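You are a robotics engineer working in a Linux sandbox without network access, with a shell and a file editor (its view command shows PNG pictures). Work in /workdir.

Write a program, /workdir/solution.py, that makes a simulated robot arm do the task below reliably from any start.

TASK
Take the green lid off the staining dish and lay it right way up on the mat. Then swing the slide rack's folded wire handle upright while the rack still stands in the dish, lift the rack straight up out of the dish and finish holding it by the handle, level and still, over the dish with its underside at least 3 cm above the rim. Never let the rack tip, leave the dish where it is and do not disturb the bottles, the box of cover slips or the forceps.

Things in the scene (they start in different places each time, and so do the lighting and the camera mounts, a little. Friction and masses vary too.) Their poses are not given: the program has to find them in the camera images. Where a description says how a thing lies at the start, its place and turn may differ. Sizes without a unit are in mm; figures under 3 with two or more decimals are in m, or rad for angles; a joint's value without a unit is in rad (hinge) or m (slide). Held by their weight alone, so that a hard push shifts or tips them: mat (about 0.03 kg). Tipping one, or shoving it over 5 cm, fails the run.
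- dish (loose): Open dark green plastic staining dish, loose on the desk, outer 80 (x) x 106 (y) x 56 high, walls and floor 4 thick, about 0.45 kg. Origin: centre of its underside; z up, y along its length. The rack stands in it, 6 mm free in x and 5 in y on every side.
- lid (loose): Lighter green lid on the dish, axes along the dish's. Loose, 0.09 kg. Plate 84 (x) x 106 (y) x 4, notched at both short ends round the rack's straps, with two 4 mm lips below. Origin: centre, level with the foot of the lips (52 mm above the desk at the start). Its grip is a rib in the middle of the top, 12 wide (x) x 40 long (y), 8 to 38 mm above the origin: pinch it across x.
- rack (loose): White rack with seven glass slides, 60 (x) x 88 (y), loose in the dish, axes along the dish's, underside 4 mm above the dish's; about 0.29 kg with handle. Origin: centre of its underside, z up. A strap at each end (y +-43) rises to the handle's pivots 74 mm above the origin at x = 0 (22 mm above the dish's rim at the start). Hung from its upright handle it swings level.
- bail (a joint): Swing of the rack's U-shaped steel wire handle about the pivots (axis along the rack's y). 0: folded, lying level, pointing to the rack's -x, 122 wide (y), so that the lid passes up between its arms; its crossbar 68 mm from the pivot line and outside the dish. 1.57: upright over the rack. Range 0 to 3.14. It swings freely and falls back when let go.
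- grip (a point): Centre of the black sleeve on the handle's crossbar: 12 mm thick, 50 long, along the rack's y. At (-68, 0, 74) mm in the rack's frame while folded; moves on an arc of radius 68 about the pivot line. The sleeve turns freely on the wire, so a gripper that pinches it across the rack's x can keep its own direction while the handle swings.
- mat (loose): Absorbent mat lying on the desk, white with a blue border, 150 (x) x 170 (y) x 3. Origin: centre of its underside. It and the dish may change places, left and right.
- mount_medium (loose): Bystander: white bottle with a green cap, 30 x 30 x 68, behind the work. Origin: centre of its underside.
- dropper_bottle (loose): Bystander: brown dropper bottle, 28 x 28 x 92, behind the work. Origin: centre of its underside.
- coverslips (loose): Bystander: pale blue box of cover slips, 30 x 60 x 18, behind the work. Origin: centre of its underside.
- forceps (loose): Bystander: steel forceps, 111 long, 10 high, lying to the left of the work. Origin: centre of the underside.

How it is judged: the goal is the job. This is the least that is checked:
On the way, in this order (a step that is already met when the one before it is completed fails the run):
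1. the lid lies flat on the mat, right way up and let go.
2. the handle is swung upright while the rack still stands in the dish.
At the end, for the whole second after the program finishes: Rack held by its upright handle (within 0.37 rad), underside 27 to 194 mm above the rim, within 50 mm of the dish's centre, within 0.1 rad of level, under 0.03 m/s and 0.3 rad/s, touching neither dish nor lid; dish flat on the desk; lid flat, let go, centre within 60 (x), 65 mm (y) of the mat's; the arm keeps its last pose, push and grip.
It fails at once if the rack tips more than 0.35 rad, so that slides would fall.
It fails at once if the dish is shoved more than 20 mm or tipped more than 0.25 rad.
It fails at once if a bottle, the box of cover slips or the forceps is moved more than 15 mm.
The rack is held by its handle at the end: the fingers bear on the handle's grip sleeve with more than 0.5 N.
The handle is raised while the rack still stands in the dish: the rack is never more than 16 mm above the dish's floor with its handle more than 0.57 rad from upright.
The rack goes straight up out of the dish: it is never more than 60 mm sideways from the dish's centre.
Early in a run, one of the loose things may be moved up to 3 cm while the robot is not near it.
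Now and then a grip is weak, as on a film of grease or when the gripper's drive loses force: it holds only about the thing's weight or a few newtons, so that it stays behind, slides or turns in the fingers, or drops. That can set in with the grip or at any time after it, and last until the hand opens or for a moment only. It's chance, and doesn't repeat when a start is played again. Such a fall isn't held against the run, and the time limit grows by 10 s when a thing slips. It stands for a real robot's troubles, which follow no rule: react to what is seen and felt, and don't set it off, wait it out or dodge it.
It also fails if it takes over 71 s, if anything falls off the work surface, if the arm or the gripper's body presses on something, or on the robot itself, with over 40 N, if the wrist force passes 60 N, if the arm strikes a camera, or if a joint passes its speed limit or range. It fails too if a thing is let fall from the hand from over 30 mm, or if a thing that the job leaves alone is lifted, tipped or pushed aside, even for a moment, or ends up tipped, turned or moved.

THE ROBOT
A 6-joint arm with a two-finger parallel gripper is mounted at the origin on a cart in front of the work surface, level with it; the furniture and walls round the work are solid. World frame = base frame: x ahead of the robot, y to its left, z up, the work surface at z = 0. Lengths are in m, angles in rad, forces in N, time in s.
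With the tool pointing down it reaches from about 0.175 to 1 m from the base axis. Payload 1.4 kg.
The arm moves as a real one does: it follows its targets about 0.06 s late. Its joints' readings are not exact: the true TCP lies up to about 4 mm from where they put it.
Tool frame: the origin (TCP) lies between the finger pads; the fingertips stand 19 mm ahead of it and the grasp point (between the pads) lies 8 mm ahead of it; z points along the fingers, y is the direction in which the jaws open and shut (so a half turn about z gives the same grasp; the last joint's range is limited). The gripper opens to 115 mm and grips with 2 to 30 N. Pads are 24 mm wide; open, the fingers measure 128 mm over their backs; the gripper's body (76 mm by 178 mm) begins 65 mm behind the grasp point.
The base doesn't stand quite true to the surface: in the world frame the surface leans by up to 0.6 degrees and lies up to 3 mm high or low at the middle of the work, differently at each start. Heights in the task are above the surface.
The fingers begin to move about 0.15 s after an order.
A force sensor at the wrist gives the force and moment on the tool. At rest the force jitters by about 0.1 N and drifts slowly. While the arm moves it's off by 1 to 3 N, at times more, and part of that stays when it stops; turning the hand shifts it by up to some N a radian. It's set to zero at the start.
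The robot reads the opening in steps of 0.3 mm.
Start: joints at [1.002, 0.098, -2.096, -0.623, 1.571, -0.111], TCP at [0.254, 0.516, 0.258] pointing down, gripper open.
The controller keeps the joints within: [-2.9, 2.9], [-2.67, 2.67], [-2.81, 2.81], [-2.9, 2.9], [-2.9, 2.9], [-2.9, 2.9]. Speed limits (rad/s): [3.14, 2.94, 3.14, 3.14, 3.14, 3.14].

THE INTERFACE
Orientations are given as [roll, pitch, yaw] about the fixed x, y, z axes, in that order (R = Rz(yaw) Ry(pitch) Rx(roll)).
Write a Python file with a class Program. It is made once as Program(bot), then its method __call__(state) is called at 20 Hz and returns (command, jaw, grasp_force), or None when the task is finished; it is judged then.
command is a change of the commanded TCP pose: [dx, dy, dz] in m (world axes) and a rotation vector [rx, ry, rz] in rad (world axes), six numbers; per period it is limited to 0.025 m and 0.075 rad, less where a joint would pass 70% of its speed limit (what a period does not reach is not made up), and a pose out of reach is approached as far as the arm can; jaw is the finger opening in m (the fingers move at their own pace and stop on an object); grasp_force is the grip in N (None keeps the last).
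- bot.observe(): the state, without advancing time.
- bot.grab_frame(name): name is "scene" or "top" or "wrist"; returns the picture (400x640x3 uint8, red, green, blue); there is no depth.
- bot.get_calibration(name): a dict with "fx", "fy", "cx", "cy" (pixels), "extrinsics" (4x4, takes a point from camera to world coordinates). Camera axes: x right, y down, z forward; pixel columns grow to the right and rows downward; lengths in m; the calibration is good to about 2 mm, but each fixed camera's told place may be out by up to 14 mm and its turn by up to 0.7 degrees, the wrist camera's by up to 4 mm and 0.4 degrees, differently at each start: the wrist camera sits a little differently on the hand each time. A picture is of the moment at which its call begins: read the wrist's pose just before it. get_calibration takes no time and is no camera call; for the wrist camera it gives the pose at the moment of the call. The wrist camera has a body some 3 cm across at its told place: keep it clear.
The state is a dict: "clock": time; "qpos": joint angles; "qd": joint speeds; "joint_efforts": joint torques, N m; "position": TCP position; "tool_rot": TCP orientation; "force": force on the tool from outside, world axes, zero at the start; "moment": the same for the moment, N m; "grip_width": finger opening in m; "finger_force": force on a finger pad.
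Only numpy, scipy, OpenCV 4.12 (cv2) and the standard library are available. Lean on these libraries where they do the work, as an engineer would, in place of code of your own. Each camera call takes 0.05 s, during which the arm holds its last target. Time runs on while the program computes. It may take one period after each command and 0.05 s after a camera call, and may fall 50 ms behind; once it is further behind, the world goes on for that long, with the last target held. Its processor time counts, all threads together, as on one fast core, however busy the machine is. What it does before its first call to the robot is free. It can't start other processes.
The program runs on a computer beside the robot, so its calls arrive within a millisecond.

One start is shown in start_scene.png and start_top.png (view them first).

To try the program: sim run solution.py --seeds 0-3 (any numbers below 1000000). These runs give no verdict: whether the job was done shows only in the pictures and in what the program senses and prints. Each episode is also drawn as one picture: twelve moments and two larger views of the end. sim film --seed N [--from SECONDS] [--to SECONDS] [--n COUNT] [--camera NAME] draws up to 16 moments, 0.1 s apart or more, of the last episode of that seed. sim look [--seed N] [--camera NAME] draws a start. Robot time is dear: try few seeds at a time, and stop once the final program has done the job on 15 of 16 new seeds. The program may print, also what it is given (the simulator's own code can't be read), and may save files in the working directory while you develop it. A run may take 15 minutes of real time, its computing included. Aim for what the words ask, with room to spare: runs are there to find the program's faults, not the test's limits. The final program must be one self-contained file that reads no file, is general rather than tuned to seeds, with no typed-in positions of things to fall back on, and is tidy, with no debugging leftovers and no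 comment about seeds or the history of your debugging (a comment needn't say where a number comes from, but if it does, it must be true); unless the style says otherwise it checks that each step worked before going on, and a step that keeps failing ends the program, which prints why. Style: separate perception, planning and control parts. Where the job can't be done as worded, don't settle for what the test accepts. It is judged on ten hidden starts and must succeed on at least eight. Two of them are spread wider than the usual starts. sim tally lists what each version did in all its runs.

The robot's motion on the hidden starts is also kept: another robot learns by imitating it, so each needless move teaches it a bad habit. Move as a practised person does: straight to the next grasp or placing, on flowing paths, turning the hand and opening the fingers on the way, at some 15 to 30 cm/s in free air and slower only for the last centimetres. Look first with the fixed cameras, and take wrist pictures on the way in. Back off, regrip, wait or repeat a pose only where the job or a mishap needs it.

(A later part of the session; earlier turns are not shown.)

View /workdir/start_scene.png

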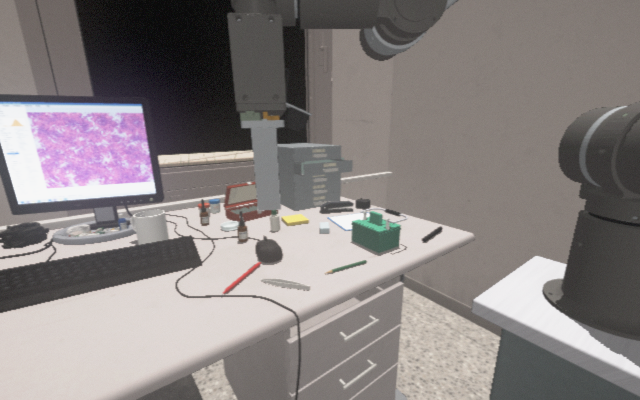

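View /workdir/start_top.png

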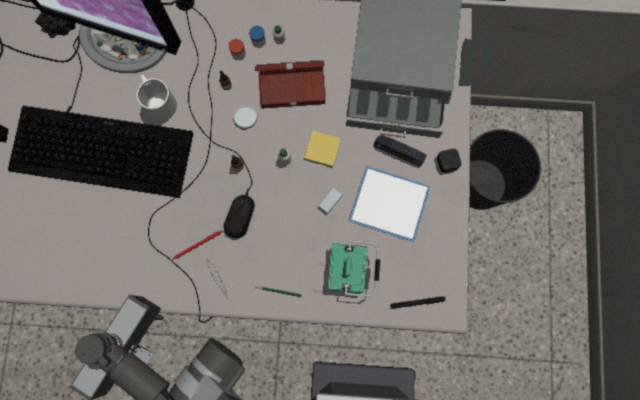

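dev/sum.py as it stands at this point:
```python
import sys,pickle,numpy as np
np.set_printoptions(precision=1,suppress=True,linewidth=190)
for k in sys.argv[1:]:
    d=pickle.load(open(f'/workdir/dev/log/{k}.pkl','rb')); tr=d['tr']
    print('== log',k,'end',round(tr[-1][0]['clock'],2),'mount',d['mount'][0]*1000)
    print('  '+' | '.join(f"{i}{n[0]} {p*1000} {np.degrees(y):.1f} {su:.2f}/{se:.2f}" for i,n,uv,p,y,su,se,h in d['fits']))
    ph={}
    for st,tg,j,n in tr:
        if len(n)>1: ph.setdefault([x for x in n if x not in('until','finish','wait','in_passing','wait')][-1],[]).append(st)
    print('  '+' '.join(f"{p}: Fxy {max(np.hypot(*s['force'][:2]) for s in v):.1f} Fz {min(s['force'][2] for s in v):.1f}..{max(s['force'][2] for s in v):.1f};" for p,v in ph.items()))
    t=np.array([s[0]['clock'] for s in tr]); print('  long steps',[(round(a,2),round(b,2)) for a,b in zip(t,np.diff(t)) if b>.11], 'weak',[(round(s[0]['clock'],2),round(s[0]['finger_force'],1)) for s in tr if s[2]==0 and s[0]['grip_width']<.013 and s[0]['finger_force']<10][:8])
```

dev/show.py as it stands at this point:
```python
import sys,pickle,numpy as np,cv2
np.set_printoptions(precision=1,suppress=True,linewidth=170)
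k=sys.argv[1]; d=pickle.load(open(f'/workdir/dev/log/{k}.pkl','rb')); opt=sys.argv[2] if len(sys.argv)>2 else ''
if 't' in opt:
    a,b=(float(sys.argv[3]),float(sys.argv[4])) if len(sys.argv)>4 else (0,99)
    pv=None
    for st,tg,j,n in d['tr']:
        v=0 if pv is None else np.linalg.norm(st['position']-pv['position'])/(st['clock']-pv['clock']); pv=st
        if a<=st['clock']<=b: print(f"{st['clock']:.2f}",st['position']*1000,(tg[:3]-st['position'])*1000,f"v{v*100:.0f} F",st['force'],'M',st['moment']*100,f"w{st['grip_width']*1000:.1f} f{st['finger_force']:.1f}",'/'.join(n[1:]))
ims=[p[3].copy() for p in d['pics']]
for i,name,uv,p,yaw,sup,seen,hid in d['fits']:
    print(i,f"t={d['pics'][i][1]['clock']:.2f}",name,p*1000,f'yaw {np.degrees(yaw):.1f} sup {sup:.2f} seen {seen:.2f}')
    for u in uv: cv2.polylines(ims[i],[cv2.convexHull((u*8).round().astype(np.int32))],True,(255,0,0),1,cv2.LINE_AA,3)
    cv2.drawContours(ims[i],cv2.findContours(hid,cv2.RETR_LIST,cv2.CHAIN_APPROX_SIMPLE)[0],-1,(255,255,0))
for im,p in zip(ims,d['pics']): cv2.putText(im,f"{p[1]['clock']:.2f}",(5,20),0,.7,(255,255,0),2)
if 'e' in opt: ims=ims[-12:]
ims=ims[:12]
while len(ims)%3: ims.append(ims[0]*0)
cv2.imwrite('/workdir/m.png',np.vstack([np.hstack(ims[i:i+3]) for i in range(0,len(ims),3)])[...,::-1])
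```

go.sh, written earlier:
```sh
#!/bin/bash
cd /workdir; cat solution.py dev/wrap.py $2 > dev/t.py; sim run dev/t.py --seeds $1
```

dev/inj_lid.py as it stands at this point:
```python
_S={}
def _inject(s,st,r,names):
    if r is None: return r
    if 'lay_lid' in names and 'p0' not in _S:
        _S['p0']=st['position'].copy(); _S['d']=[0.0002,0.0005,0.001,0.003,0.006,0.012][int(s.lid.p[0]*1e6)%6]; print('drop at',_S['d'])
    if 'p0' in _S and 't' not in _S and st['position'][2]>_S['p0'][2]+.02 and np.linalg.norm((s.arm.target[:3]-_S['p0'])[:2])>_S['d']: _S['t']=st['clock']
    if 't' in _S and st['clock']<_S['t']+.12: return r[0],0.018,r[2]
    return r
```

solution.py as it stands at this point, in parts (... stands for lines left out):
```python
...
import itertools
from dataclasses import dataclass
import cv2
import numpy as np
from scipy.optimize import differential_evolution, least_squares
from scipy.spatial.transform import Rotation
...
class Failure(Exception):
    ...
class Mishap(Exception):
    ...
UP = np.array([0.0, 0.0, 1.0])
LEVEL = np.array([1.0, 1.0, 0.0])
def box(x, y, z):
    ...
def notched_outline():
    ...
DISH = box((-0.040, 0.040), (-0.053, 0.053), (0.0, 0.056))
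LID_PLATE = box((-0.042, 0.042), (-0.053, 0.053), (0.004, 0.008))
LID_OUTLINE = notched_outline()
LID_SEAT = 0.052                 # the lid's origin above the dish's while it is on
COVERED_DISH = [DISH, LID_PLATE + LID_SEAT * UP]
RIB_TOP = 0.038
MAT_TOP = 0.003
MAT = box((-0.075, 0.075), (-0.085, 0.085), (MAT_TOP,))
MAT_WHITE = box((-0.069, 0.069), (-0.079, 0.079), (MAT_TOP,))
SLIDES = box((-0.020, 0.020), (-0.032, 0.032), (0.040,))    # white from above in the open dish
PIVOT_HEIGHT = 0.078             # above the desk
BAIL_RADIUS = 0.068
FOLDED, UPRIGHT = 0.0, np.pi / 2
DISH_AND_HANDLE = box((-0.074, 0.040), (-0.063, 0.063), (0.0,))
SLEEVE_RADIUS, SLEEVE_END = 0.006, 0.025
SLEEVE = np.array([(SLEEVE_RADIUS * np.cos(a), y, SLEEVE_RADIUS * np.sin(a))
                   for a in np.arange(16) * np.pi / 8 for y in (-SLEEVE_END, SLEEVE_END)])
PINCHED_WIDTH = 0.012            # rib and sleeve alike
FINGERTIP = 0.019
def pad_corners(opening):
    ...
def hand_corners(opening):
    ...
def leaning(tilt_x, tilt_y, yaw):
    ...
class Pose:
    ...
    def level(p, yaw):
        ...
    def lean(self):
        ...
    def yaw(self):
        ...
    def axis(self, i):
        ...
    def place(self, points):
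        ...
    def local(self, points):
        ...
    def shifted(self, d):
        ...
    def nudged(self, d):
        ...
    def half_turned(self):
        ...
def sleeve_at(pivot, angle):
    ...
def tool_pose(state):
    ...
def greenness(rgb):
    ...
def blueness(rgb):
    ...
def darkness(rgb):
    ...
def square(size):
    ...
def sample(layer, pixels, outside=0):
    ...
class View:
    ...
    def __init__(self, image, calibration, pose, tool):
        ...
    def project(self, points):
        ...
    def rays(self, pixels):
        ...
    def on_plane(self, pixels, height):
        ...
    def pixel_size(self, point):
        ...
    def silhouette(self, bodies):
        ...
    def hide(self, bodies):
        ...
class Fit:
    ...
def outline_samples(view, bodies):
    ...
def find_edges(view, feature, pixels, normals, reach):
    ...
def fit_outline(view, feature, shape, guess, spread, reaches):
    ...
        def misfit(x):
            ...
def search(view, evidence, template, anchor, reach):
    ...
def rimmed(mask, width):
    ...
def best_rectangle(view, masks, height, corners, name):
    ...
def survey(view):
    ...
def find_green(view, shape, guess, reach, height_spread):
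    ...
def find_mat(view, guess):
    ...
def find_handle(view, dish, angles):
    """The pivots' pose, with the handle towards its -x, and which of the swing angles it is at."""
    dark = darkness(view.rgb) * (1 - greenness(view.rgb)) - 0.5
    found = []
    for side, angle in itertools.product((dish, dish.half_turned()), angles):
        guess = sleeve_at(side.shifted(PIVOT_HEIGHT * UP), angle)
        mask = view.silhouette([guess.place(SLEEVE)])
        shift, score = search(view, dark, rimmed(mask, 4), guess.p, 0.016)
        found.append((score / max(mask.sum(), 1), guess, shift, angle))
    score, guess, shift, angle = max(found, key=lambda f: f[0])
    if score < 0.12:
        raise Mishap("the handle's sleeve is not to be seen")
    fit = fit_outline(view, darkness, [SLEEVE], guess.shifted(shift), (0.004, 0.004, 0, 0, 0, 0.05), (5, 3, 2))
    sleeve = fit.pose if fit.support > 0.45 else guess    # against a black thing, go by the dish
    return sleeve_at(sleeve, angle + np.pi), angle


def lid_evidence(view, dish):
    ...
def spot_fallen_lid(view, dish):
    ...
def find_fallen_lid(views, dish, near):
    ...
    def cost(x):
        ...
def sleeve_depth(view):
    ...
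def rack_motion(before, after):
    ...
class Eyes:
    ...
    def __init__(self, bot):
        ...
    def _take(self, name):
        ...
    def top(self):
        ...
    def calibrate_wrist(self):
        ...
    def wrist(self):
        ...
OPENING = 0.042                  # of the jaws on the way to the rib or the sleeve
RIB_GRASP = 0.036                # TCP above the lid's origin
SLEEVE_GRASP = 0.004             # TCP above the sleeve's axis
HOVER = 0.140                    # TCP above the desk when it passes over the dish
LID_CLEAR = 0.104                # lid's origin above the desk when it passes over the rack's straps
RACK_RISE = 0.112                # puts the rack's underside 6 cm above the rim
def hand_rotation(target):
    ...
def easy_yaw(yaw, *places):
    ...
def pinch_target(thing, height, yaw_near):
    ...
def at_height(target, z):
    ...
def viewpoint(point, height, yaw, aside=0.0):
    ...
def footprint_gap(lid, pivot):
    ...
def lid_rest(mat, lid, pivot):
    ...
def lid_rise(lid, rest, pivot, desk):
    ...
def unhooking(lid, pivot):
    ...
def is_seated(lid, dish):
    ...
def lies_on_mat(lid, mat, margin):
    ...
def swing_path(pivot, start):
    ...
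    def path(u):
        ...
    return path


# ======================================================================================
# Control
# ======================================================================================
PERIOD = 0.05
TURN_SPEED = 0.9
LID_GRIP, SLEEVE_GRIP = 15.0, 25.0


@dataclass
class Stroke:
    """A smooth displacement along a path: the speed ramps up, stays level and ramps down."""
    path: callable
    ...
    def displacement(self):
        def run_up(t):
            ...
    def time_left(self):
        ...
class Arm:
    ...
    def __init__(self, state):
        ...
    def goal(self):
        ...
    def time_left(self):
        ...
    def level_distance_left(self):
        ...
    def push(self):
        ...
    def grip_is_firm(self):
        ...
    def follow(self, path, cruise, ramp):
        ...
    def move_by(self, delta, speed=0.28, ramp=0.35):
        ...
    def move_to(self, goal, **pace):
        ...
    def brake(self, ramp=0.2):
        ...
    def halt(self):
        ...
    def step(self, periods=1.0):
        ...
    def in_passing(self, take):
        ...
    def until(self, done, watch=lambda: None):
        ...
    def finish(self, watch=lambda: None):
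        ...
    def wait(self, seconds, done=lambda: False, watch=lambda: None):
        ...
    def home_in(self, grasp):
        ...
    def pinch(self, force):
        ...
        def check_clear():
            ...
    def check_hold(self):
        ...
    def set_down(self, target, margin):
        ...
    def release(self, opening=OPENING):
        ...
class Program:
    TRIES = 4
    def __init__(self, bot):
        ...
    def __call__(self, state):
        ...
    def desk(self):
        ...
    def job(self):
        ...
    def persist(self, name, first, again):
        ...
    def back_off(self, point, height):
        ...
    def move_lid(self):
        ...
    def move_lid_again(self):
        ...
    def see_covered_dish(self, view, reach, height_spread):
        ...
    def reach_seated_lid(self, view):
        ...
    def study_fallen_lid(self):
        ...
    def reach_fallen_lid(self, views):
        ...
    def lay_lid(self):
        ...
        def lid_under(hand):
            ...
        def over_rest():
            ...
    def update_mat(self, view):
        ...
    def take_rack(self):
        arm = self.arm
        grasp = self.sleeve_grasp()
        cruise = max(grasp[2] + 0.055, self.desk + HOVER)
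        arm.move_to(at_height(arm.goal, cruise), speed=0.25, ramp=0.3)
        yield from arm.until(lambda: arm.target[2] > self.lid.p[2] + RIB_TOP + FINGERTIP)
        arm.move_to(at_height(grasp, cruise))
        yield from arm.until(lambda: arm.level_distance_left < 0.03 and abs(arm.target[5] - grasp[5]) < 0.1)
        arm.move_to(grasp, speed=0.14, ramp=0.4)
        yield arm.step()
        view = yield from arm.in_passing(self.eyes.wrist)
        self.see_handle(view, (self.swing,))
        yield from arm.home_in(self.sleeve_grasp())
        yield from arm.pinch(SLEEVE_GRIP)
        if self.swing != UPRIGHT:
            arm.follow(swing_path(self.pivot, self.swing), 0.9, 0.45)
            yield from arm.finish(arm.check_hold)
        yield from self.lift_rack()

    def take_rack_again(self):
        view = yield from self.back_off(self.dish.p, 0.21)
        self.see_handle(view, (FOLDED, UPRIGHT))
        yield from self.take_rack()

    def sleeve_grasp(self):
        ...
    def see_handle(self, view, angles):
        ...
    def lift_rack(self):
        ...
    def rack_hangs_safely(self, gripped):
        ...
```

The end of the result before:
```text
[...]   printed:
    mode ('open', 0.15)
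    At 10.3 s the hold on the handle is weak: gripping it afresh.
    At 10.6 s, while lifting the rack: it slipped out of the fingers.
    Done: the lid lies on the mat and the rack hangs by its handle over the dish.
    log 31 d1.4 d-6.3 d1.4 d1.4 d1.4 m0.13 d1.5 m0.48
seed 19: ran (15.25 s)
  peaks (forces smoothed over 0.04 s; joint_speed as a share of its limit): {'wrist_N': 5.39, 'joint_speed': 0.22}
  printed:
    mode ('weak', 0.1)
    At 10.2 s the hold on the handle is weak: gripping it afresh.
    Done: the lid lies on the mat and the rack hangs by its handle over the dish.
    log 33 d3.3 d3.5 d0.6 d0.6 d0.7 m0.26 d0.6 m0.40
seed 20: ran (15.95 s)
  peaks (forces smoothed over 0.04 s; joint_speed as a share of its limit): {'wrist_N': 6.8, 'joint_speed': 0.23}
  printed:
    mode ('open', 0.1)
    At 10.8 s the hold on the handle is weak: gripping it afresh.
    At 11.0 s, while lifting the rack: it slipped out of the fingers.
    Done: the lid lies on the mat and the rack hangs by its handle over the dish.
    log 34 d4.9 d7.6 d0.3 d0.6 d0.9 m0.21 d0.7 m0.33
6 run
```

```bash
cd /workdir; python3 dev/sum.py 25 26 27 28 29 30 31 32 33 34 | grep -v '^  [0-9]g'; python3 dev/show.py 31 t 10.0 11.3 | cut -c1-170;  ls pics | grep _18.png; cp pics/film_*_18.png m2.png
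```

View /workdir/m.png

```text
== log 25 end 15.1 mount [  75.5    9.6 -132.9]
  move_lid: Fxy 2.6 Fz -0.8..1.2; pinch: Fxy 0.9 Fz -1.2..0.8; lay_lid: Fxy 3.1 Fz -2.2..1.2; set_down: Fxy 2.4 Fz -2.0..0.5; release: Fxy 3.6 Fz -0.5..10.9; back_off: Fxy 1.0 Fz -1.1..1.0; reach_seated_lid: Fxy 1.1 Fz -0.4..1.5; take_rack: Fxy 2.2 Fz -1.3..3.1; lift_rack: Fxy 0.9 Fz -3.6..2.9; rack_hangs_safely: Fxy 0.3 Fz -2.9..-2.8;
  long steps [(np.float64(0.0), np.float64(0.15)), (np.float64(5.55), np.float64(0.3))] weak [(3.9, 0.0)]
== log 26 end 14.98 mount [  71.8    7.2 -128.4]
  move_lid: Fxy 1.8 Fz -1.2..0.9; pinch: Fxy 0.8 Fz -1.0..1.2; lay_lid: Fxy 1.9 Fz -2.3..0.7; release: Fxy 2.5 Fz -0.9..10.2; back_off: Fxy 1.0 Fz -1.5..1.1; reach_seated_lid: Fxy 1.0 Fz -0.9..1.2; update_mat: Fxy 2.6 Fz -1.2..-1.0; set_down: Fxy 2.5 Fz -1.5..0.9; take_rack: Fxy 1.6 Fz -3.1..1.4; lift_rack: Fxy 0.9 Fz -3.7..-2.3; rack_hangs_safely: Fxy 0.3 Fz -3.1..-2.8;
  long steps [(np.float64(0.0), np.float64(0.15)), (np.float64(4.95), np.float64(0.33))] weak []
== log 27 end 14.89 mount [  73.4    5.9 -129.6]
  move_lid: Fxy 1.7 Fz -0.9..1.3; pinch: Fxy 1.6 Fz -1.5..1.0; lay_lid: Fxy 2.0 Fz -2.1..0.6; release: Fxy 4.3 Fz -1.1..11.0; back_off: Fxy 1.0 Fz -1.2..0.8; reach_seated_lid: Fxy 0.9 Fz -0.2..1.4; set_down: Fxy 1.4 Fz -1.9..-0.1; take_rack: Fxy 2.6 Fz -1.6..8.8; lift_rack: Fxy 2.6 Fz -4.4..8.6; rack_hangs_safely: Fxy 0.7 Fz -3.2..-3.2;
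  long steps [(np.float64(0.0), np.float64(0.15)), (np.float64(5.5), np.float64(0.29))] weak []
== log 28 end 16.93 mount [  75.7    6.7 -132.5]
  move_lid: Fxy 2.3 Fz -0.9..1.0; pinch: Fxy 1.4 Fz -0.9..1.3; lay_lid: Fxy 1.9 Fz -2.1..0.5; release: Fxy 1.7 Fz -0.6..6.8; back_off: Fxy 1.0 Fz -0.9..1.2; study_fallen_lid: Fxy 1.7 Fz -0.3..0.5; reach_seated_lid: Fxy 1.1 Fz -0.0..1.9; set_down: Fxy 1.5 Fz -1.6..0.7; take_rack: Fxy 1.4 Fz -2.4..1.4; lift_rack: Fxy 1.1 Fz -3.8..1.1; rack_hangs_safely: Fxy 0.1 Fz -3.2..-3.2;
  long steps [(np.float64(0.0), np.float64(0.15)), (np.float64(5.6), np.float64(0.28)), (np.float64(7.38), np.float64(0.34))] weak []
== log 29 end 11.05 mount [  70.8    8.  -128.3]
  move_lid: Fxy 2.2 Fz -0.6..1.0; pinch: Fxy 0.7 Fz -1.0..1.0; lay_lid: Fxy 2.0 Fz -1.9..-0.0; update_mat: Fxy 2.7 Fz -1.6..-1.2; set_down: Fxy 1.7 Fz -2.1..-0.1; release: Fxy 1.2 Fz -0.9..6.0; take_rack: Fxy 3.6 Fz -2.7..12.1; lift_rack: Fxy 2.3 Fz -4.3..12.6; rack_hangs_safely: Fxy 0.2 Fz -3.8..-3.6;
  long steps [(np.float64(0.0), np.float64(0.15))] weak []
== log 30 end 13.75 mount [  74.9    7.9 -128.8]
  move_lid: Fxy 2.4 Fz -1.1..1.0; pinch: Fxy 1.1 Fz -0.8..0.9; lay_lid: Fxy 2.5 Fz -2.0..-0.2; set_down: Fxy 2.5 Fz -2.1..1.1; release: Fxy 2.0 Fz -1.2..8.6; take_rack: Fxy 1.7 Fz -1.5..4.5; lift_rack: Fxy 1.4 Fz -4.4..4.5; back_off: Fxy 1.2 Fz -0.2..0.6; rack_hangs_safely: Fxy 0.4 Fz -3.3..-3.0;
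  long steps [(np.float64(0.0), np.float64(0.15))] weak []
== log 31 end 14.15 mount [  75.3    6.  -128.3]
  move_lid: Fxy 1.7 Fz -0.9..1.3; pinch: Fxy 1.0 Fz -0.7..0.9; lay_lid: Fxy 2.9 Fz -1.8..1.6; set_down: Fxy 1.1 Fz -1.8..0.4; release: Fxy 2.9 Fz -0.4..10.5; take_rack: Fxy 1.6 Fz -3.7..1.7; lift_rack: Fxy 0.8 Fz -4.1..0.6; back_off: Fxy 0.8 Fz -0.4..1.1; rack_hangs_safely: Fxy 0.4 Fz -3.6..-3.5;
  long steps [(np.float64(0.0), np.float64(0.15))] weak []
== log 32 end 12.9 mount [  71.8   10.4 -128.7]
  move_lid: Fxy 1.9 Fz -0.8..1.2; pinch: Fxy 0.9 Fz -0.6..1.2; lay_lid: Fxy 2.4 Fz -1.5..0.4; set_down: Fxy 1.6 Fz -1.6..4.4; release: Fxy 0.9 Fz -0.9..5.6; take_rack: Fxy 1.9 Fz -1.8..3.6; lift_rack: Fxy 1.0 Fz -3.7..3.7; rack_hangs_safely: Fxy 0.1 Fz -3.2..-3.0;
  long steps [(np.float64(0.0), np.float64(0.15))] weak [(8.3, 2.0), (8.35, 2.0), (8.4, 2.0), (8.45, 2.0), (8.5, 2.0), (8.55, 2.0), (8.6, 2.0), (8.65, 2.0)]
== log 33 end 13.9 mount [  74.4    9.3 -130.6]
  move_lid: Fxy 1.7 Fz -1.3..0.7; pinch: Fxy 0.9 Fz -0.9..1.0; lay_lid: Fxy 2.0 Fz -1.9..0.4; set_down: Fxy 1.1 Fz -3.0..0.3; release: Fxy 1.5 Fz -2.0..5.3; take_rack: Fxy 1.7 Fz -1.9..2.2; lift_rack: Fxy 1.1 Fz -3.5..5.4; rack_hangs_safely: Fxy 0.2 Fz -2.8..-2.7;
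  long steps [(np.float64(0.0), np.float64(0.15))] weak [(10.2, 2.0), (10.25, 2.0), (10.35, 2.0), (10.4, 2.0), (10.45, 2.0), (10.5, 2.0), (10.55, 2.0), (10.6, 2.0)]
== log 34 end 14.6 mount [  72.5    6.9 -129.5]
  move_lid: Fxy 2.4 Fz -1.1..1.2; pinch: Fxy 1.2 Fz -1.1..1.0; lay_lid: Fxy 1.4 Fz -1.8..1.7; set_down: Fxy 2.2 Fz -1.4..1.0; release: Fxy 1.0 Fz -0.5..6.4; take_rack: Fxy 2.0 Fz -2.1..2.5; lift_rack: Fxy 1.4 Fz -3.7..0.2; back_off: Fxy 1.1 Fz -0.4..0.7; rack_hangs_safely: Fxy 0.7 Fz -2.8..-2.7;
  long steps [(np.float64(0.0), np.float64(0.15))] weak []
10.00 [497.9  24.8 213.2] [-0.2 -0.  14.5] v15 F [ 0.4 -0.2 -3.1] M [-0.6 -0.7  1.3] w11.1 f25.0 persist/take_rack/lift_rack/until
10.05 [497.9  24.8 220.8] [-0.2 -0.  14. ] v15 F [ 0.3 -0.5 -3.3] M [-0.3 -0.   1.3] w11.1 f25.0 persist/take_rack/lift_rack/until
10.10 [497.8  24.8 228.2] [-0.2 -0.  13. ] v15 F [ 0.  -0.  -3.2] M [-0.4 -0.6 -0. ] w11.1 f25.0 persist/take_rack/lift_rack/until
10.15 [497.9  24.8 235.5] [-0.2 -0.  11.4] v15 F [-0.2 -0.1 -2.4] M [-0.9  0.3  0.2] w11.1 f25.0 persist/take_rack/lift_rack/until
10.20 [498.   24.8 242.4] [-0.3  0.   9.2] v14 F [-0.  -0.6 -3. ] M [-0.4  0.2  0.6] w11.1 f25.0 persist/take_rack/lift_rack/until
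10.25 [498.2  24.8 248.6] [-0.5  0.   6.7] v12 F [-0.  -0.3 -3.3] M [-0.6 -0.1  0.4] w11.1 f25.0 persist/take_rack/lift_rack/until
10.30 [498.4  24.8 253.8] [-0.7 -0.   4.2] v10 F [-0.2 -0.3 -3. ] M [-0.6  0.3 -0.3] w11.1 f25.0 persist/take_rack/lift_rack/until
10.35 [498.7  24.7 258. ] [-1.   0.   3.5] v9 F [-0.4 -0.4  0.6] M [-1.  -0.4  0.6] w14.6 f0.0 persist/take_rack/lift_rack/in_passing
10.40 [499.   24.7 261. ] [-1.3  0.1  2.1] v6 F [ 0.  -0.4  0.5] M [ 0.7 -0.6 -0.2] w16.7 f0.0 persist/take_rack/lift_rack/in_passing
10.50 [498.7  24.7 264.1] [-1.   0.  -0.9] v3 F [ 0.4 -0.3  0.3] M [-0.1 -0.8  1. ] w14.6 f0.0 persist/take_rack/lift_rack/set_down/until
10.55 [498.4  24.7 264.1] [-0.7  0.  -1. ] v1 F [ 0.1 -0.1 -0. ] M [0.3 0.4 0.5] w8.0 f0.0 persist/take_rack_again/back_off/release/wait
10.60 [498.   24.8 263.8] [-0.3 -0.  -0.6] v1 F [-0.  -0.1 -0.4] M [0.2 0.5 0.3] w2.8 f0.0 persist/take_rack_again/back_off/release/wait
10.65 [498.   24.8 263.8] [-0.3  0.  -0.6] v0 F [-0.  -0.1 -0.1] M [0.2 0.9 0.6] w1.0 f0.0 persist/take_rack_again/back_off/release/wait
10.70 [498.   24.8 263.8] [-0.3  0.  -0.6] v0 F [ 0.1 -0.1 -0.1] M [ 0.  -0.5  0.4] w0.3 f0.0 persist/take_rack_again/back_off/release/wait
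10.75 [498.   24.8 263.8] [-0.3  0.  -0.6] v0 F [ 0.1 -0.1 -0.2] M [ 0.2 -0.6  0.9] w3.8 f0.0 persist/take_rack_again/back_off/release/wait
10.80 [498.   24.8 263.8] [-0.3 -0.  -0.6] v0 F [ 0.2 -0.1 -0.2] M [ 0.3 -1.2  0.4] w10.4 f0.0 persist/take_rack_again/back_off/release/wait
10.85 [498.   24.8 263.8] [-0.3 -0.  -0.7] v0 F [ 0.1 -0.1 -0.1] M [ 0.3 -0.2  0.4] w17.7 f0.0 persist/take_rack_again/back_off/finish/until
10.90 [498.   24.7 263.8] [-0.3 -0.4 -1.6] v0 F [ 0.1 -0.2 -0.1] M [-0.4  0.4  1.2] w25.3 f0.0 persist/take_rack_again/back_off/finish/until
10.95 [497.9  24.8 263.6] [-0.2 -1.3 -3.7] v0 F [ 0.1 -0.1  0.1] M [ 0.2 -0.1  0.7] w33.3 f0.0 persist/take_rack_again/back_off/finish/until
11.00 [497.9  24.7 262.9] [-0.1 -2.6 -6.9] v1 F [ 0.1 -0.2 -0.2] M [1.  0.8 0.4] w38.9 f0.0 persist/take_rack_again/back_off/finish/until
11.05 [498.3  23.9 261.5] [ -0.4  -3.9 -11. ] v3 F [ 0.2 -0.1  0.4] M [1.2 0.5 1.6] w40.9 f0.0 persist/take_rack_again/back_off/finish/until
11.10 [498.7  22.6 258.5] [ -0.7  -5.1 -14.8] v7 F [ 0.5 -0.3  0.7] M [0.1 0.3 1.1] w41.6 f0.0 persist/take_rack_again/back_off/finish/until
11.15 [498.8  20.6 253.4] [ -0.7  -6.  -17.3] v11 F [ 0.2 -0.2  0.4] M [1.  0.3 0.2] w42.0 f0.0 persist/take_rack_again/back_off/finish/until
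11.20 [498.7  18.1 246.5] [ -0.5  -6.4 -17.9] v15 F [ 0.4 -0.1  1.1] M [ 0.2  1.3 -0. ] w42.0 f0.0 persist/take_rack_again/back_off/finish/until
11.25 [498.5  15.3 238.3] [ -0.1  -6.1 -16.6] v17 F [0.  0.  0.8] M [-0.6  0.4  0.3] w42.0 f0.0 persist/take_rack_again/back_off/finish/until
11.30 [498.1  12.4 229.7] [  0.3  -5.2 -13.4] v18 F [ 0.1 -0.4  0.5] M [-1.3  0.3  1. ] w42.0 f0.0 persist/take_rack_again/back_off/finish/until
0 t=0.00 greenness [500.6  37.3   0. ] yaw 4.9 sup 0.75 seen 1.00
1 t=0.05 darkness [254.8 514.5 259.5] yaw 63.5 sup 0.98 seen 1.00
2 t=1.90 greenness [499.4  23.9  -0. ] yaw 5.9 sup 0.81 seen 0.73
2 t=1.90 blueness [513.2 208.3   0. ] yaw 3.2 sup 1.00 seen 1.00
3 t=2.45 greenness [497.1  26.3  -1. ] yaw 6.1 sup 0.88 seen 0.80
3 t=2.45 darkness [566.3  32.9  77. ] yaw -173.9 sup 0.92 seen 1.00
4 t=4.10 greenness [501.5  80.8 104.2] yaw 6.0 sup 0.87 seen 0.74
4 t=4.10 blueness [512.4 211.4  -1. ] yaw 2.8 sup 0.84 seen 0.47
5 t=5.80 greenness [514.6 212.1   4.3] yaw 6.1 sup 0.84 seen 0.72
6 t=6.95 greenness [496.8  24.4  -1. ] yaw 6.1 sup 0.74 seen 0.83
6 t=6.95 darkness [565.3  31.9  77. ] yaw -174.0 sup 0.84 seen 1.00
9 t=11.55 greenness [507.4  28.   -1. ] yaw 5.6 sup 0.49 seen 1.00
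9 t=11.55 darkness [511.   23.8 145. ] yaw 5.3 sup 0.94 seen 0.97
10 t=11.70 greenness [507.5  28.   -1. ] yaw 5.5 sup 0.51 seen 1.00
10 t=11.70 darkness [511.1  23.8 145. ] yaw 5.1 sup 0.95 seen 1.00
film_39_18.png
look_18.png
```

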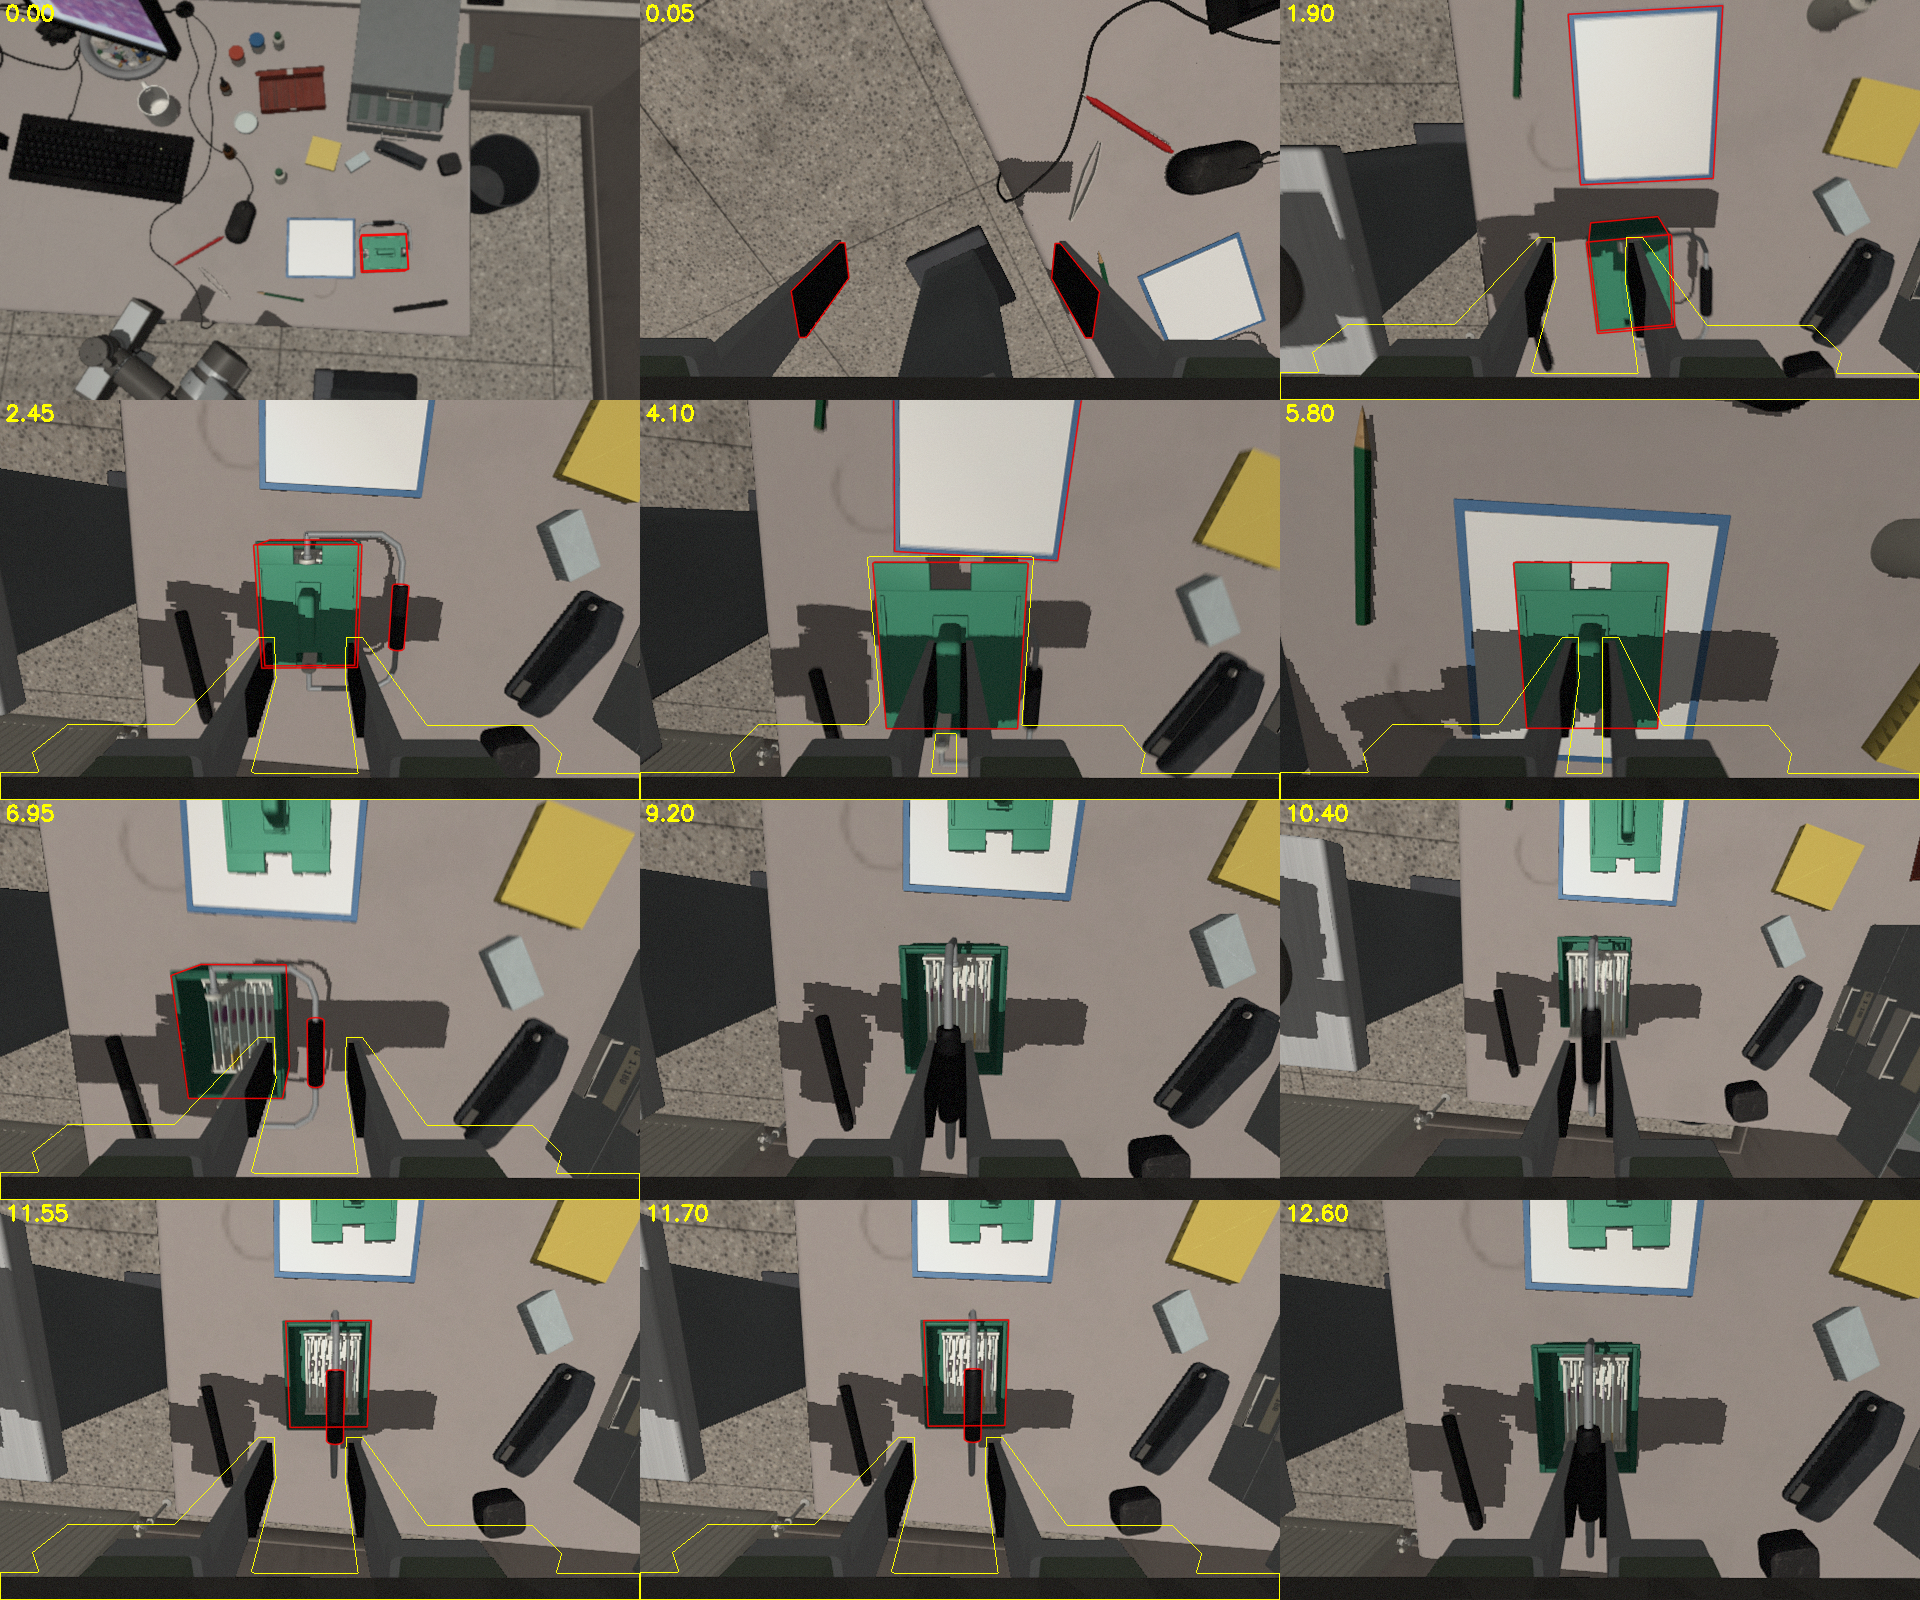

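```bash
cd /workdir; python3 - <<'E'
s=open('solution.py').read()
def rep(a,b):
    global s
    assert s.count(a)==1,a
    s=s.replace(a,b)
rep('''    """The pivots' pose, with the handle towards its -x, and which of the swing angles it is at."""''','''    """The pivots' pose, with the handle towards its -x, and its swing, sought near the given angles."""''')
rep("        found.append((score / max(mask.sum(), 1), guess, shift, angle))\n    score, guess, shift, angle =","        found.append((score / max(mask.sum(), 1), side, guess, shift, angle))\n    score, side, guess, shift, angle =")
rep('''    return sleeve_at(sleeve, angle + np.pi), angle
''','''    if angle != FOLDED:
        angle = np.arccos(np.clip(-side.local(sleeve.p)[0] / BAIL_RADIUS, -0.9, 0.9))
    x, y, _ = sleeve_at(sleeve, angle + np.pi).p
    return Pose(np.array([x, y, dish.p[2] + PIVOT_HEIGHT]), sleeve.rot), angle
''')
rep("FOLDED, UPRIGHT = 0.0, np.pi / 2","FOLDED, LEANING, UPRIGHT = 0.0, 1.15, np.pi / 2")
rep("self.see_handle(view, (FOLDED, UPRIGHT))","self.see_handle(view, (FOLDED, LEANING, UPRIGHT))")
rep('''        if self.swing != UPRIGHT:
            arm.follow(swing_path(self.pivot, self.swing), 0.9, 0.45)
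            yield from arm.finish(arm.check_hold)
''','''        arm.follow(swing_path(self.pivot, self.swing), abs(UPRIGHT - self.swing) / SWING_SPEED, 0.45)
        yield from arm.finish(arm.check_hold)
''')
rep("TURN_SPEED = 0.9\n","TURN_SPEED = 0.9                 # of the hand, rad/s\nSWING_SPEED = 1.75               # of the handle, rad/s\n")
open('solution.py','w').write(s)
E
sed -i 's/\[0.0002,0.0005,0.001,0.003,0.006,0.012\]/[0.003,0.004,0.005,0.006,0.008,0.012]/' dev/inj_lid.py
dev/go.sh 9 dev/inj_lid.py | grep -v drawn; dev/go.sh 21-25 dev/inj_lid.py | grep -v drawn; python3 dev/sum.py 35 36 37 38 39 40 | grep -v long | sed 's/[0-9]*f \[[^|]*|//g'
```

```text
seed 9: ran (20.72 s, 0.72 s of it while the program computed)
  peaks (forces smoothed over 0.04 s; joint_speed as a share of its limit): {'wrist_N': 9.01, 'joint_speed': 0.59}
  printed:
    drop at 0.004
    At 4.2 s, while laying the lid on the mat: it slipped out of the fingers.
      fallen [488.8247  77.8578  64.1676] [ 16.7762 -25.1155] 75.83744344998286
      fallen [489.1194  78.3303  67.379 ] [ 17.8099 -24.9537] 77.31270227748841
      fallen [488.8393  78.4917  67.2867] [ 17.9042 -24.8501] 77.64904811166073
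    Done: the lid lies on the mat and the rack hangs by its handle over the dish.
    log 35 d0.5 d0.6 d0.7 m0.29 d0.6 m0.19
1 run
seed 21: ran (19.93 s, 0.83 s of it while the program computed)
  peaks (forces smoothed over 0.04 s; joint_speed as a share of its limit): {'wrist_N': 5.01, 'joint_speed': 0.36}
  printed:
    drop at 0.008
    At 4.2 s, while laying the lid on the mat: it slipped out of the fingers.
      fallen [622.9607 103.2475   2.6066] [-4.7774 -3.1538] 166.68979256852873
      fallen [622.5362 103.4582   3.1398] [ 0.9065 -2.1074] -13.453198146203778
      fallen [622.5123 103.5141   3.3778] [-2.0733 -2.121 ] 166.5047358713538
    Done: the lid lies on the mat and the rack hangs by its handle over the dish.
    log 36 d2.9 d3.0 d3.2 m0.07 d3.1 m0.04
seed 22: ran (20.37 s, 0.78 s of it while the program computed)
  peaks (forces smoothed over 0.04 s; joint_speed as a share of its limit): {'wrist_N': 9.88, 'joint_speed': 0.37}
  printed:
    drop at 0.005
    At 4.3 s, while laying the lid on the mat: it slipped out of the fingers.
      fallen [594.2601  46.0641  73.793 ] [10.0548 10.6948] 21.706743379719224
      fallen [593.9112  45.7678  70.6172] [12.7175 11.9545] 21.53237003973661
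      fallen [593.9082  45.9001  71.0478] [13.2103 12.6188] 21.814442284318243
    Done: the lid lies on the mat and the rack hangs by its handle over the dish.
    log 39 d-0.5 d-0.5 d-0.5 m0.32 d-0.5 m0.06
seed 23: ran (20.49 s, 0.69 s of it while the program computed)
  peaks (forces smoothed over 0.04 s; joint_speed as a share of its limit): {'wrist_N': 6.84, 'joint_speed': 0.43}
  printed:
    drop at 0.008
    At 4.1 s, while laying the lid on the mat: it slipped out of the fingers.
      fallen [584.688  141.4338  70.9134] [ 3.6704 34.9089] 131.43300773841005
      fallen [585.3127 141.9649  68.7029] [ 2.2716 30.7137] 132.11519464434087
      fallen [585.3026 141.8915  68.8339] [ 2.6311 31.0673] 132.21031761091635
    Done: the lid lies on the mat and the rack hangs by its handle over the dish.
    log 37 d0.9 d1.2 d1.3 m0.17 d1.3 m0.13
seed 24: ran (20.97 s, 0.82 s of it while the program computed)
  peaks (forces smoothed over 0.04 s; joint_speed as a share of its limit): {'wrist_N': 3.58, 'joint_speed': 0.41}
  printed:
    drop at 0.005
    At 3.6 s, while laying the lid on the mat: it slipped out of the fingers.
      fallen [572.2307 234.0744  74.9731] [-31.2764  15.7557] 11.723089860586379
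      fallen [572.4944 234.7536  67.9153] [-29.3364  13.7139] 13.229270713750358
      fallen [572.4237 234.8241  67.8879] [-28.6099  14.5756] -166.935074058039
    Done: the lid lies on the mat and the rack hangs by its handle over the dish.
    log 38 d0.8 d0.8 d0.8 m0.04 d0.8 m0.13
seed 25: ran (21.03 s, 0.73 s of it while the program computed)
  peaks (forces smoothed over 0.04 s; joint_speed as a share of its limit): {'wrist_N': 9.01, 'joint_speed': 0.5}
  printed:
    drop at 0.006
    At 4.3 s, while laying the lid on the mat: it slipped out of the fingers.
      fallen [636.1734  53.8622  63.6487] [-16.2976 -23.8905] 16.365037782068455
      fallen [635.9349  54.1313  65.1051] [-16.8588 -27.8659] 16.425097118660865
      fallen [635.9793  54.1009  65.6331] [-17.8299 -27.28  ] 16.42825718115351
    Done: the lid lies on the mat and the rack hangs by its handle over the dish.
    log 40 d3.8 d3.5 d3.4 m0.05 d3.4 m0.07
5 run
== log 35 end 19.37 mount [  73.4    5.9 -129.6]
  0g [488.2  76.9   0. ] 90.4 0.99/1.00 | 1d [256.4 515.7 257.1] 63.8 0.99/1.00 | 2g [477.6  71.3  -0. ] 91.1 0.65/0.99 | 2b [612.  206.9   0. ] 14.4 1.00/0.52 | 3g [475.   72.4  -1.1] 91.0 0.86/0.75 | 3d [473.3 141.5  76.9] -88.9 0.92/1.00 | 4g [527.2 117.2 103.9] 91.0 0.00/0.72 | 4b [611.4 209.6  -1.1] 14.7 1.00/0.71 |  5b [611.3 208.7  -1.1] 14.7 1.00/1.00 |      9g [517.2 115.8 106.3] 77.5 0.75/0.71 | 9b [611.4 209.7  -1.1] 14.7 1.00/0.82 | 10g [610.2 211.1   2.2] 77.6 0.85/0.70 | 11g [474.3  71.   -1.1] 91.1 0.68/0.78 | 11d [472.5 140.6  76.9] -90.1 0.91/1.00
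  move_lid: Fxy 1.7 Fz -0.9..1.3; pinch: Fxy 1.7 Fz -0.8..1.6; lay_lid: Fxy 2.1 Fz -2.1..0.1; release: Fxy 2.2 Fz -1.2..6.3; back_off: Fxy 1.8 Fz -1.1..1.1; study_fallen_lid: Fxy 1.9 Fz -1.0..0.1; reach_fallen_lid: Fxy 1.3 Fz -1.1..0.8; set_down: Fxy 1.0 Fz -1.9..0.2; take_rack: Fxy 2.6 Fz -1.9..9.1; lift_rack: Fxy 2.7 Fz -4.3..8.8; rack_hangs_safely: Fxy 0.9 Fz -3.2..-3.2;
== log 36 end 18.58 mount [  71.8    7.7 -129.9]
  0g [525.3 149.3   0. ] 0.7 0.98/1.00 | 1d [256.  518.  257.7] 63.9 0.99/1.00 | 2g [514.3 137.2  -0. ] 1.1 0.96/0.76 | 2b [558.9  -9.2   0. ] 166.5 0.00/0.20 | 3g [513.7 138.4   2. ] 1.0 0.87/0.76 | 3d [445.1 136.   80. ] 0.9 0.88/1.00 | 4g [543.6  66.9 105.7] 1.0 0.00/0.72 | 4b [606.6 -84.5   2. ] 167.1 1.00/0.22 | 5b [616.6 -77.   -0. ] 166.2 0.65/1.00 |  6b [606.4 -84.5   2. ] 167.0 1.00/0.81 |      10g [616.   33.3  28.3] 166.5 0.86/0.72 | 10b [605.5 -84.6   2. ] 167.1 1.00/0.16 | 11b [616.3 -76.9  -0. ] 166.4 0.57/1.00 | 12g [605.1 -90.3   6. ] 166.5 0.86/0.69 | 13g [514.7 139.6   2. ] 1.1 0.85/0.88 | 13d [446.4 134.5  80. ] 2.1 0.92/1.00
  move_lid: Fxy 2.3 Fz -0.8..0.9; pinch: Fxy 1.1 Fz -1.0..1.0; lay_lid: Fxy 1.9 Fz -1.9..3.9; update_mat: Fxy 2.8 Fz -1.3..0.9; set_down: Fxy 2.3 Fz -1.4..0.5; release: Fxy 1.4 Fz -0.1..6.3; back_off: Fxy 1.5 Fz -1.0..1.3; study_fallen_lid: Fxy 1.5 Fz -1.1..0.9; reach_fallen_lid: Fxy 1.3 Fz -1.1..0.7; take_rack: Fxy 1.5 Fz -1.9..2.5; lift_rack: Fxy 1.1 Fz -3.5..3.0; rack_hangs_safely: Fxy 0.1 Fz -2.6..-2.5;
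== log 37 end 19.14 mount [  73.4    6.9 -127.8]
  0g [599.9 130.6   0. ] 117.9 0.88/1.00 | 1d [255.3 516.1 260.1] 63.6 0.99/1.00 | 2g [602.6 141.6   0. ] 118.7 0.76/1.00 | 2b [571.3 -85.4   0. ] 170.6 0.81/0.75 | 3g [599.3 141.7   2.6] 118.7 0.88/0.74 | 3d [631.8  81.1  80.6] 118.9 0.93/1.00 |  4b [570.3 -84.    2.6] 170.6 1.00/0.82 |      8g [589.4  43.6 104.1] 132.4 0.78/0.73 | 8b [569.7 -84.3   2.6] 170.7 0.92/0.32 | 9b [565.5 -93.9  -0. ] 169.5 0.63/1.00 | 10g [565.8 -84.2   7.1] 132.2 0.85/0.72 | 11g [599.  142.    2.6] 118.9 0.90/0.86 | 11d [631.   86.   80.6] 119.4 0.94/1.00
  move_lid: Fxy 2.3 Fz -0.6..1.1; pinch: Fxy 0.8 Fz -0.8..1.0; lay_lid: Fxy 1.4 Fz -2.6..4.1; release: Fxy 2.1 Fz -0.3..8.0; back_off: Fxy 1.1 Fz -1.0..1.1; study_fallen_lid: Fxy 1.7 Fz -0.5..0.5; reach_fallen_lid: Fxy 1.0 Fz -1.1..0.5; update_mat: Fxy 1.9 Fz -1.0..-0.9; set_down: Fxy 1.9 Fz -1.8..-0.0; take_rack: Fxy 1.7 Fz -2.5..1.8; lift_rack: Fxy 1.1 Fz -4.4..-1.6; rack_hangs_safely: Fxy 0.4 Fz -3.7..-3.5;
== log 38 end 19.62 mount [  70.1   10.  -132.2]
  0g [563.  259.1   0. ] 12.5 0.96/1.00 | 1d [253.6 520.4 254.7] 63.9 1.00/1.00 | 2g [577.7 242.9  -0. ] 12.4 0.95/0.43 | 2b [531.8   7.1   0. ] 172.7 0.00/0.05 | 3g [576.2 243.4   1.3] 12.7 0.87/0.75 | 3d [643.6 257.4  79.3] -166.7 0.84/1.00 |  4b [535.4 -21.8   1.3] 172.6 0.96/0.47 |      8g [557.2 100.7 101.4] -166.9 0.88/0.69 | 8b [536.3 -22.3   1.3] 173.0 1.00/0.18 | 9b [521.   -5.2  -0. ] 173.0 0.62/1.00 | 10g [535.6 -20.2   1.8] -166.9 0.86/0.71 | 11g [575.6 244.9   1.3] 12.9 0.86/0.89 | 11d [641.8 258.5  79.3] -167.6 0.91/1.00
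  move_lid: Fxy 1.7 Fz -1.1..0.8; pinch: Fxy 0.8 Fz -0.9..0.8; lay_lid: Fxy 2.7 Fz -2.1..0.7; release: Fxy 1.3 Fz -0.9..4.6; back_off: Fxy 1.3 Fz -1.2..0.8; study_fallen_lid: Fxy 1.3 Fz -0.8..0.6; reach_fallen_lid: Fxy 1.1 Fz -0.7..1.4; update_mat: Fxy 2.4 Fz -1.2..-1.2; set_down: Fxy 2.2 Fz -2.0..0.1; take_rack: Fxy 1.1 Fz -2.3..1.0; lift_rack: Fxy 0.8 Fz -3.2..-1.7; rack_hangs_safely: Fxy 0.1 Fz -2.5..-2.3;
== log 39 end 19.02 mount [  74.8    6.9 -132.1]
  0g [572.   19.3   0. ] 17.6 0.84/1.00 | 1d [254.8 514.8 254.7] 64.0 0.99/1.00 | 2g [579.2  25.2  -0. ] 18.1 0.96/0.76 | 2b [571.1 178.7   0. ] 12.0 1.00/1.00 | 3g [578.4  25.   -1.5] 18.0 0.85/0.76 | 3d [644.   45.8  76.5] -161.6 0.92/1.00 | 4g [578.3  51.9  94.5] 17.5 0.85/0.72 | 4b [590.6 183.6  -1.5] 11.9 1.00/0.50 |  5b [591.2 183.8  -1.5] 11.9 1.00/1.00 |      9g [591.4  60.8 121.5] 21.4 0.66/0.72 | 9b [590.6 183.6  -1.5] 11.9 1.00/0.50 | 10g [594.  182.8   1.8] 21.8 0.85/0.72 | 11g [577.6  25.   -1.5] 18.1 0.90/0.83 | 11d [643.2  47.   76.5] -161.3 0.90/1.00
  move_lid: Fxy 1.6 Fz -1.3..1.1; pinch: Fxy 1.5 Fz -0.8..1.0; lay_lid: Fxy 3.1 Fz -2.2..0.5; release: Fxy 3.4 Fz -0.8..13.2; back_off: Fxy 1.4 Fz -1.1..1.0; study_fallen_lid: Fxy 1.5 Fz -0.3..0.6; reach_fallen_lid: Fxy 1.2 Fz -0.7..1.0; set_down: Fxy 1.1 Fz -1.6..0.1; take_rack: Fxy 1.7 Fz -1.5..1.1; lift_rack: Fxy 1.2 Fz -3.5..-0.1; rack_hangs_safely: Fxy 0.2 Fz -3.0..-2.8;
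== log 40 end 19.68 mount [  75.1    9.5 -130.4]
  0g [612.2  59.3   0. ] 20.7 0.58/1.00 | 1d [252.3 516.4 257.1] 64.0 0.98/1.00 | 2g [627.8  60.8   0. ] 20.2 0.97/0.77 | 2b [521.9 -79.6   0. ] 10.1 0.92/0.33 | 3g [626.8  61.5   1. ] 20.1 0.86/0.78 | 3d [561.9  37.6  79. ] 20.4 0.85/1.00 | 4g [598.7  16.8 104.5] 19.5 0.32/0.70 | 4b [537.  -92.3   1. ] 10.1 1.00/0.39 |  5b [537.7 -92.3   1. ] 10.1 0.98/0.87 |      9g [592.2  17.6 101.8] 16.6 0.85/0.72 | 9b [537.  -92.3   1. ] 10.0 1.00/0.39 | 10g [536.8 -95.6   5. ] 16.4 0.86/0.72 | 11g [627.6  61.6   1. ] 20.3 0.91/0.87 | 11d [568.1  39.3  79. ] 21.1 0.84/1.00
  move_lid: Fxy 1.6 Fz -0.7..1.8; pinch: Fxy 0.9 Fz -0.5..0.9; lay_lid: Fxy 2.1 Fz -1.9..3.4; release: Fxy 2.5 Fz -0.7..11.0; back_off: Fxy 1.0 Fz -1.4..0.9; study_fallen_lid: Fxy 1.3 Fz -0.5..0.4; reach_fallen_lid: Fxy 1.5 Fz -0.9..1.4; set_down: Fxy 1.1 Fz -2.0..0.1; take_rack: Fxy 2.0 Fz -2.4..1.3; lift_rack: Fxy 0.8 Fz -3.9..0.8; rack_hangs_safely: Fxy 0.3 Fz -3.4..-3.3;
```

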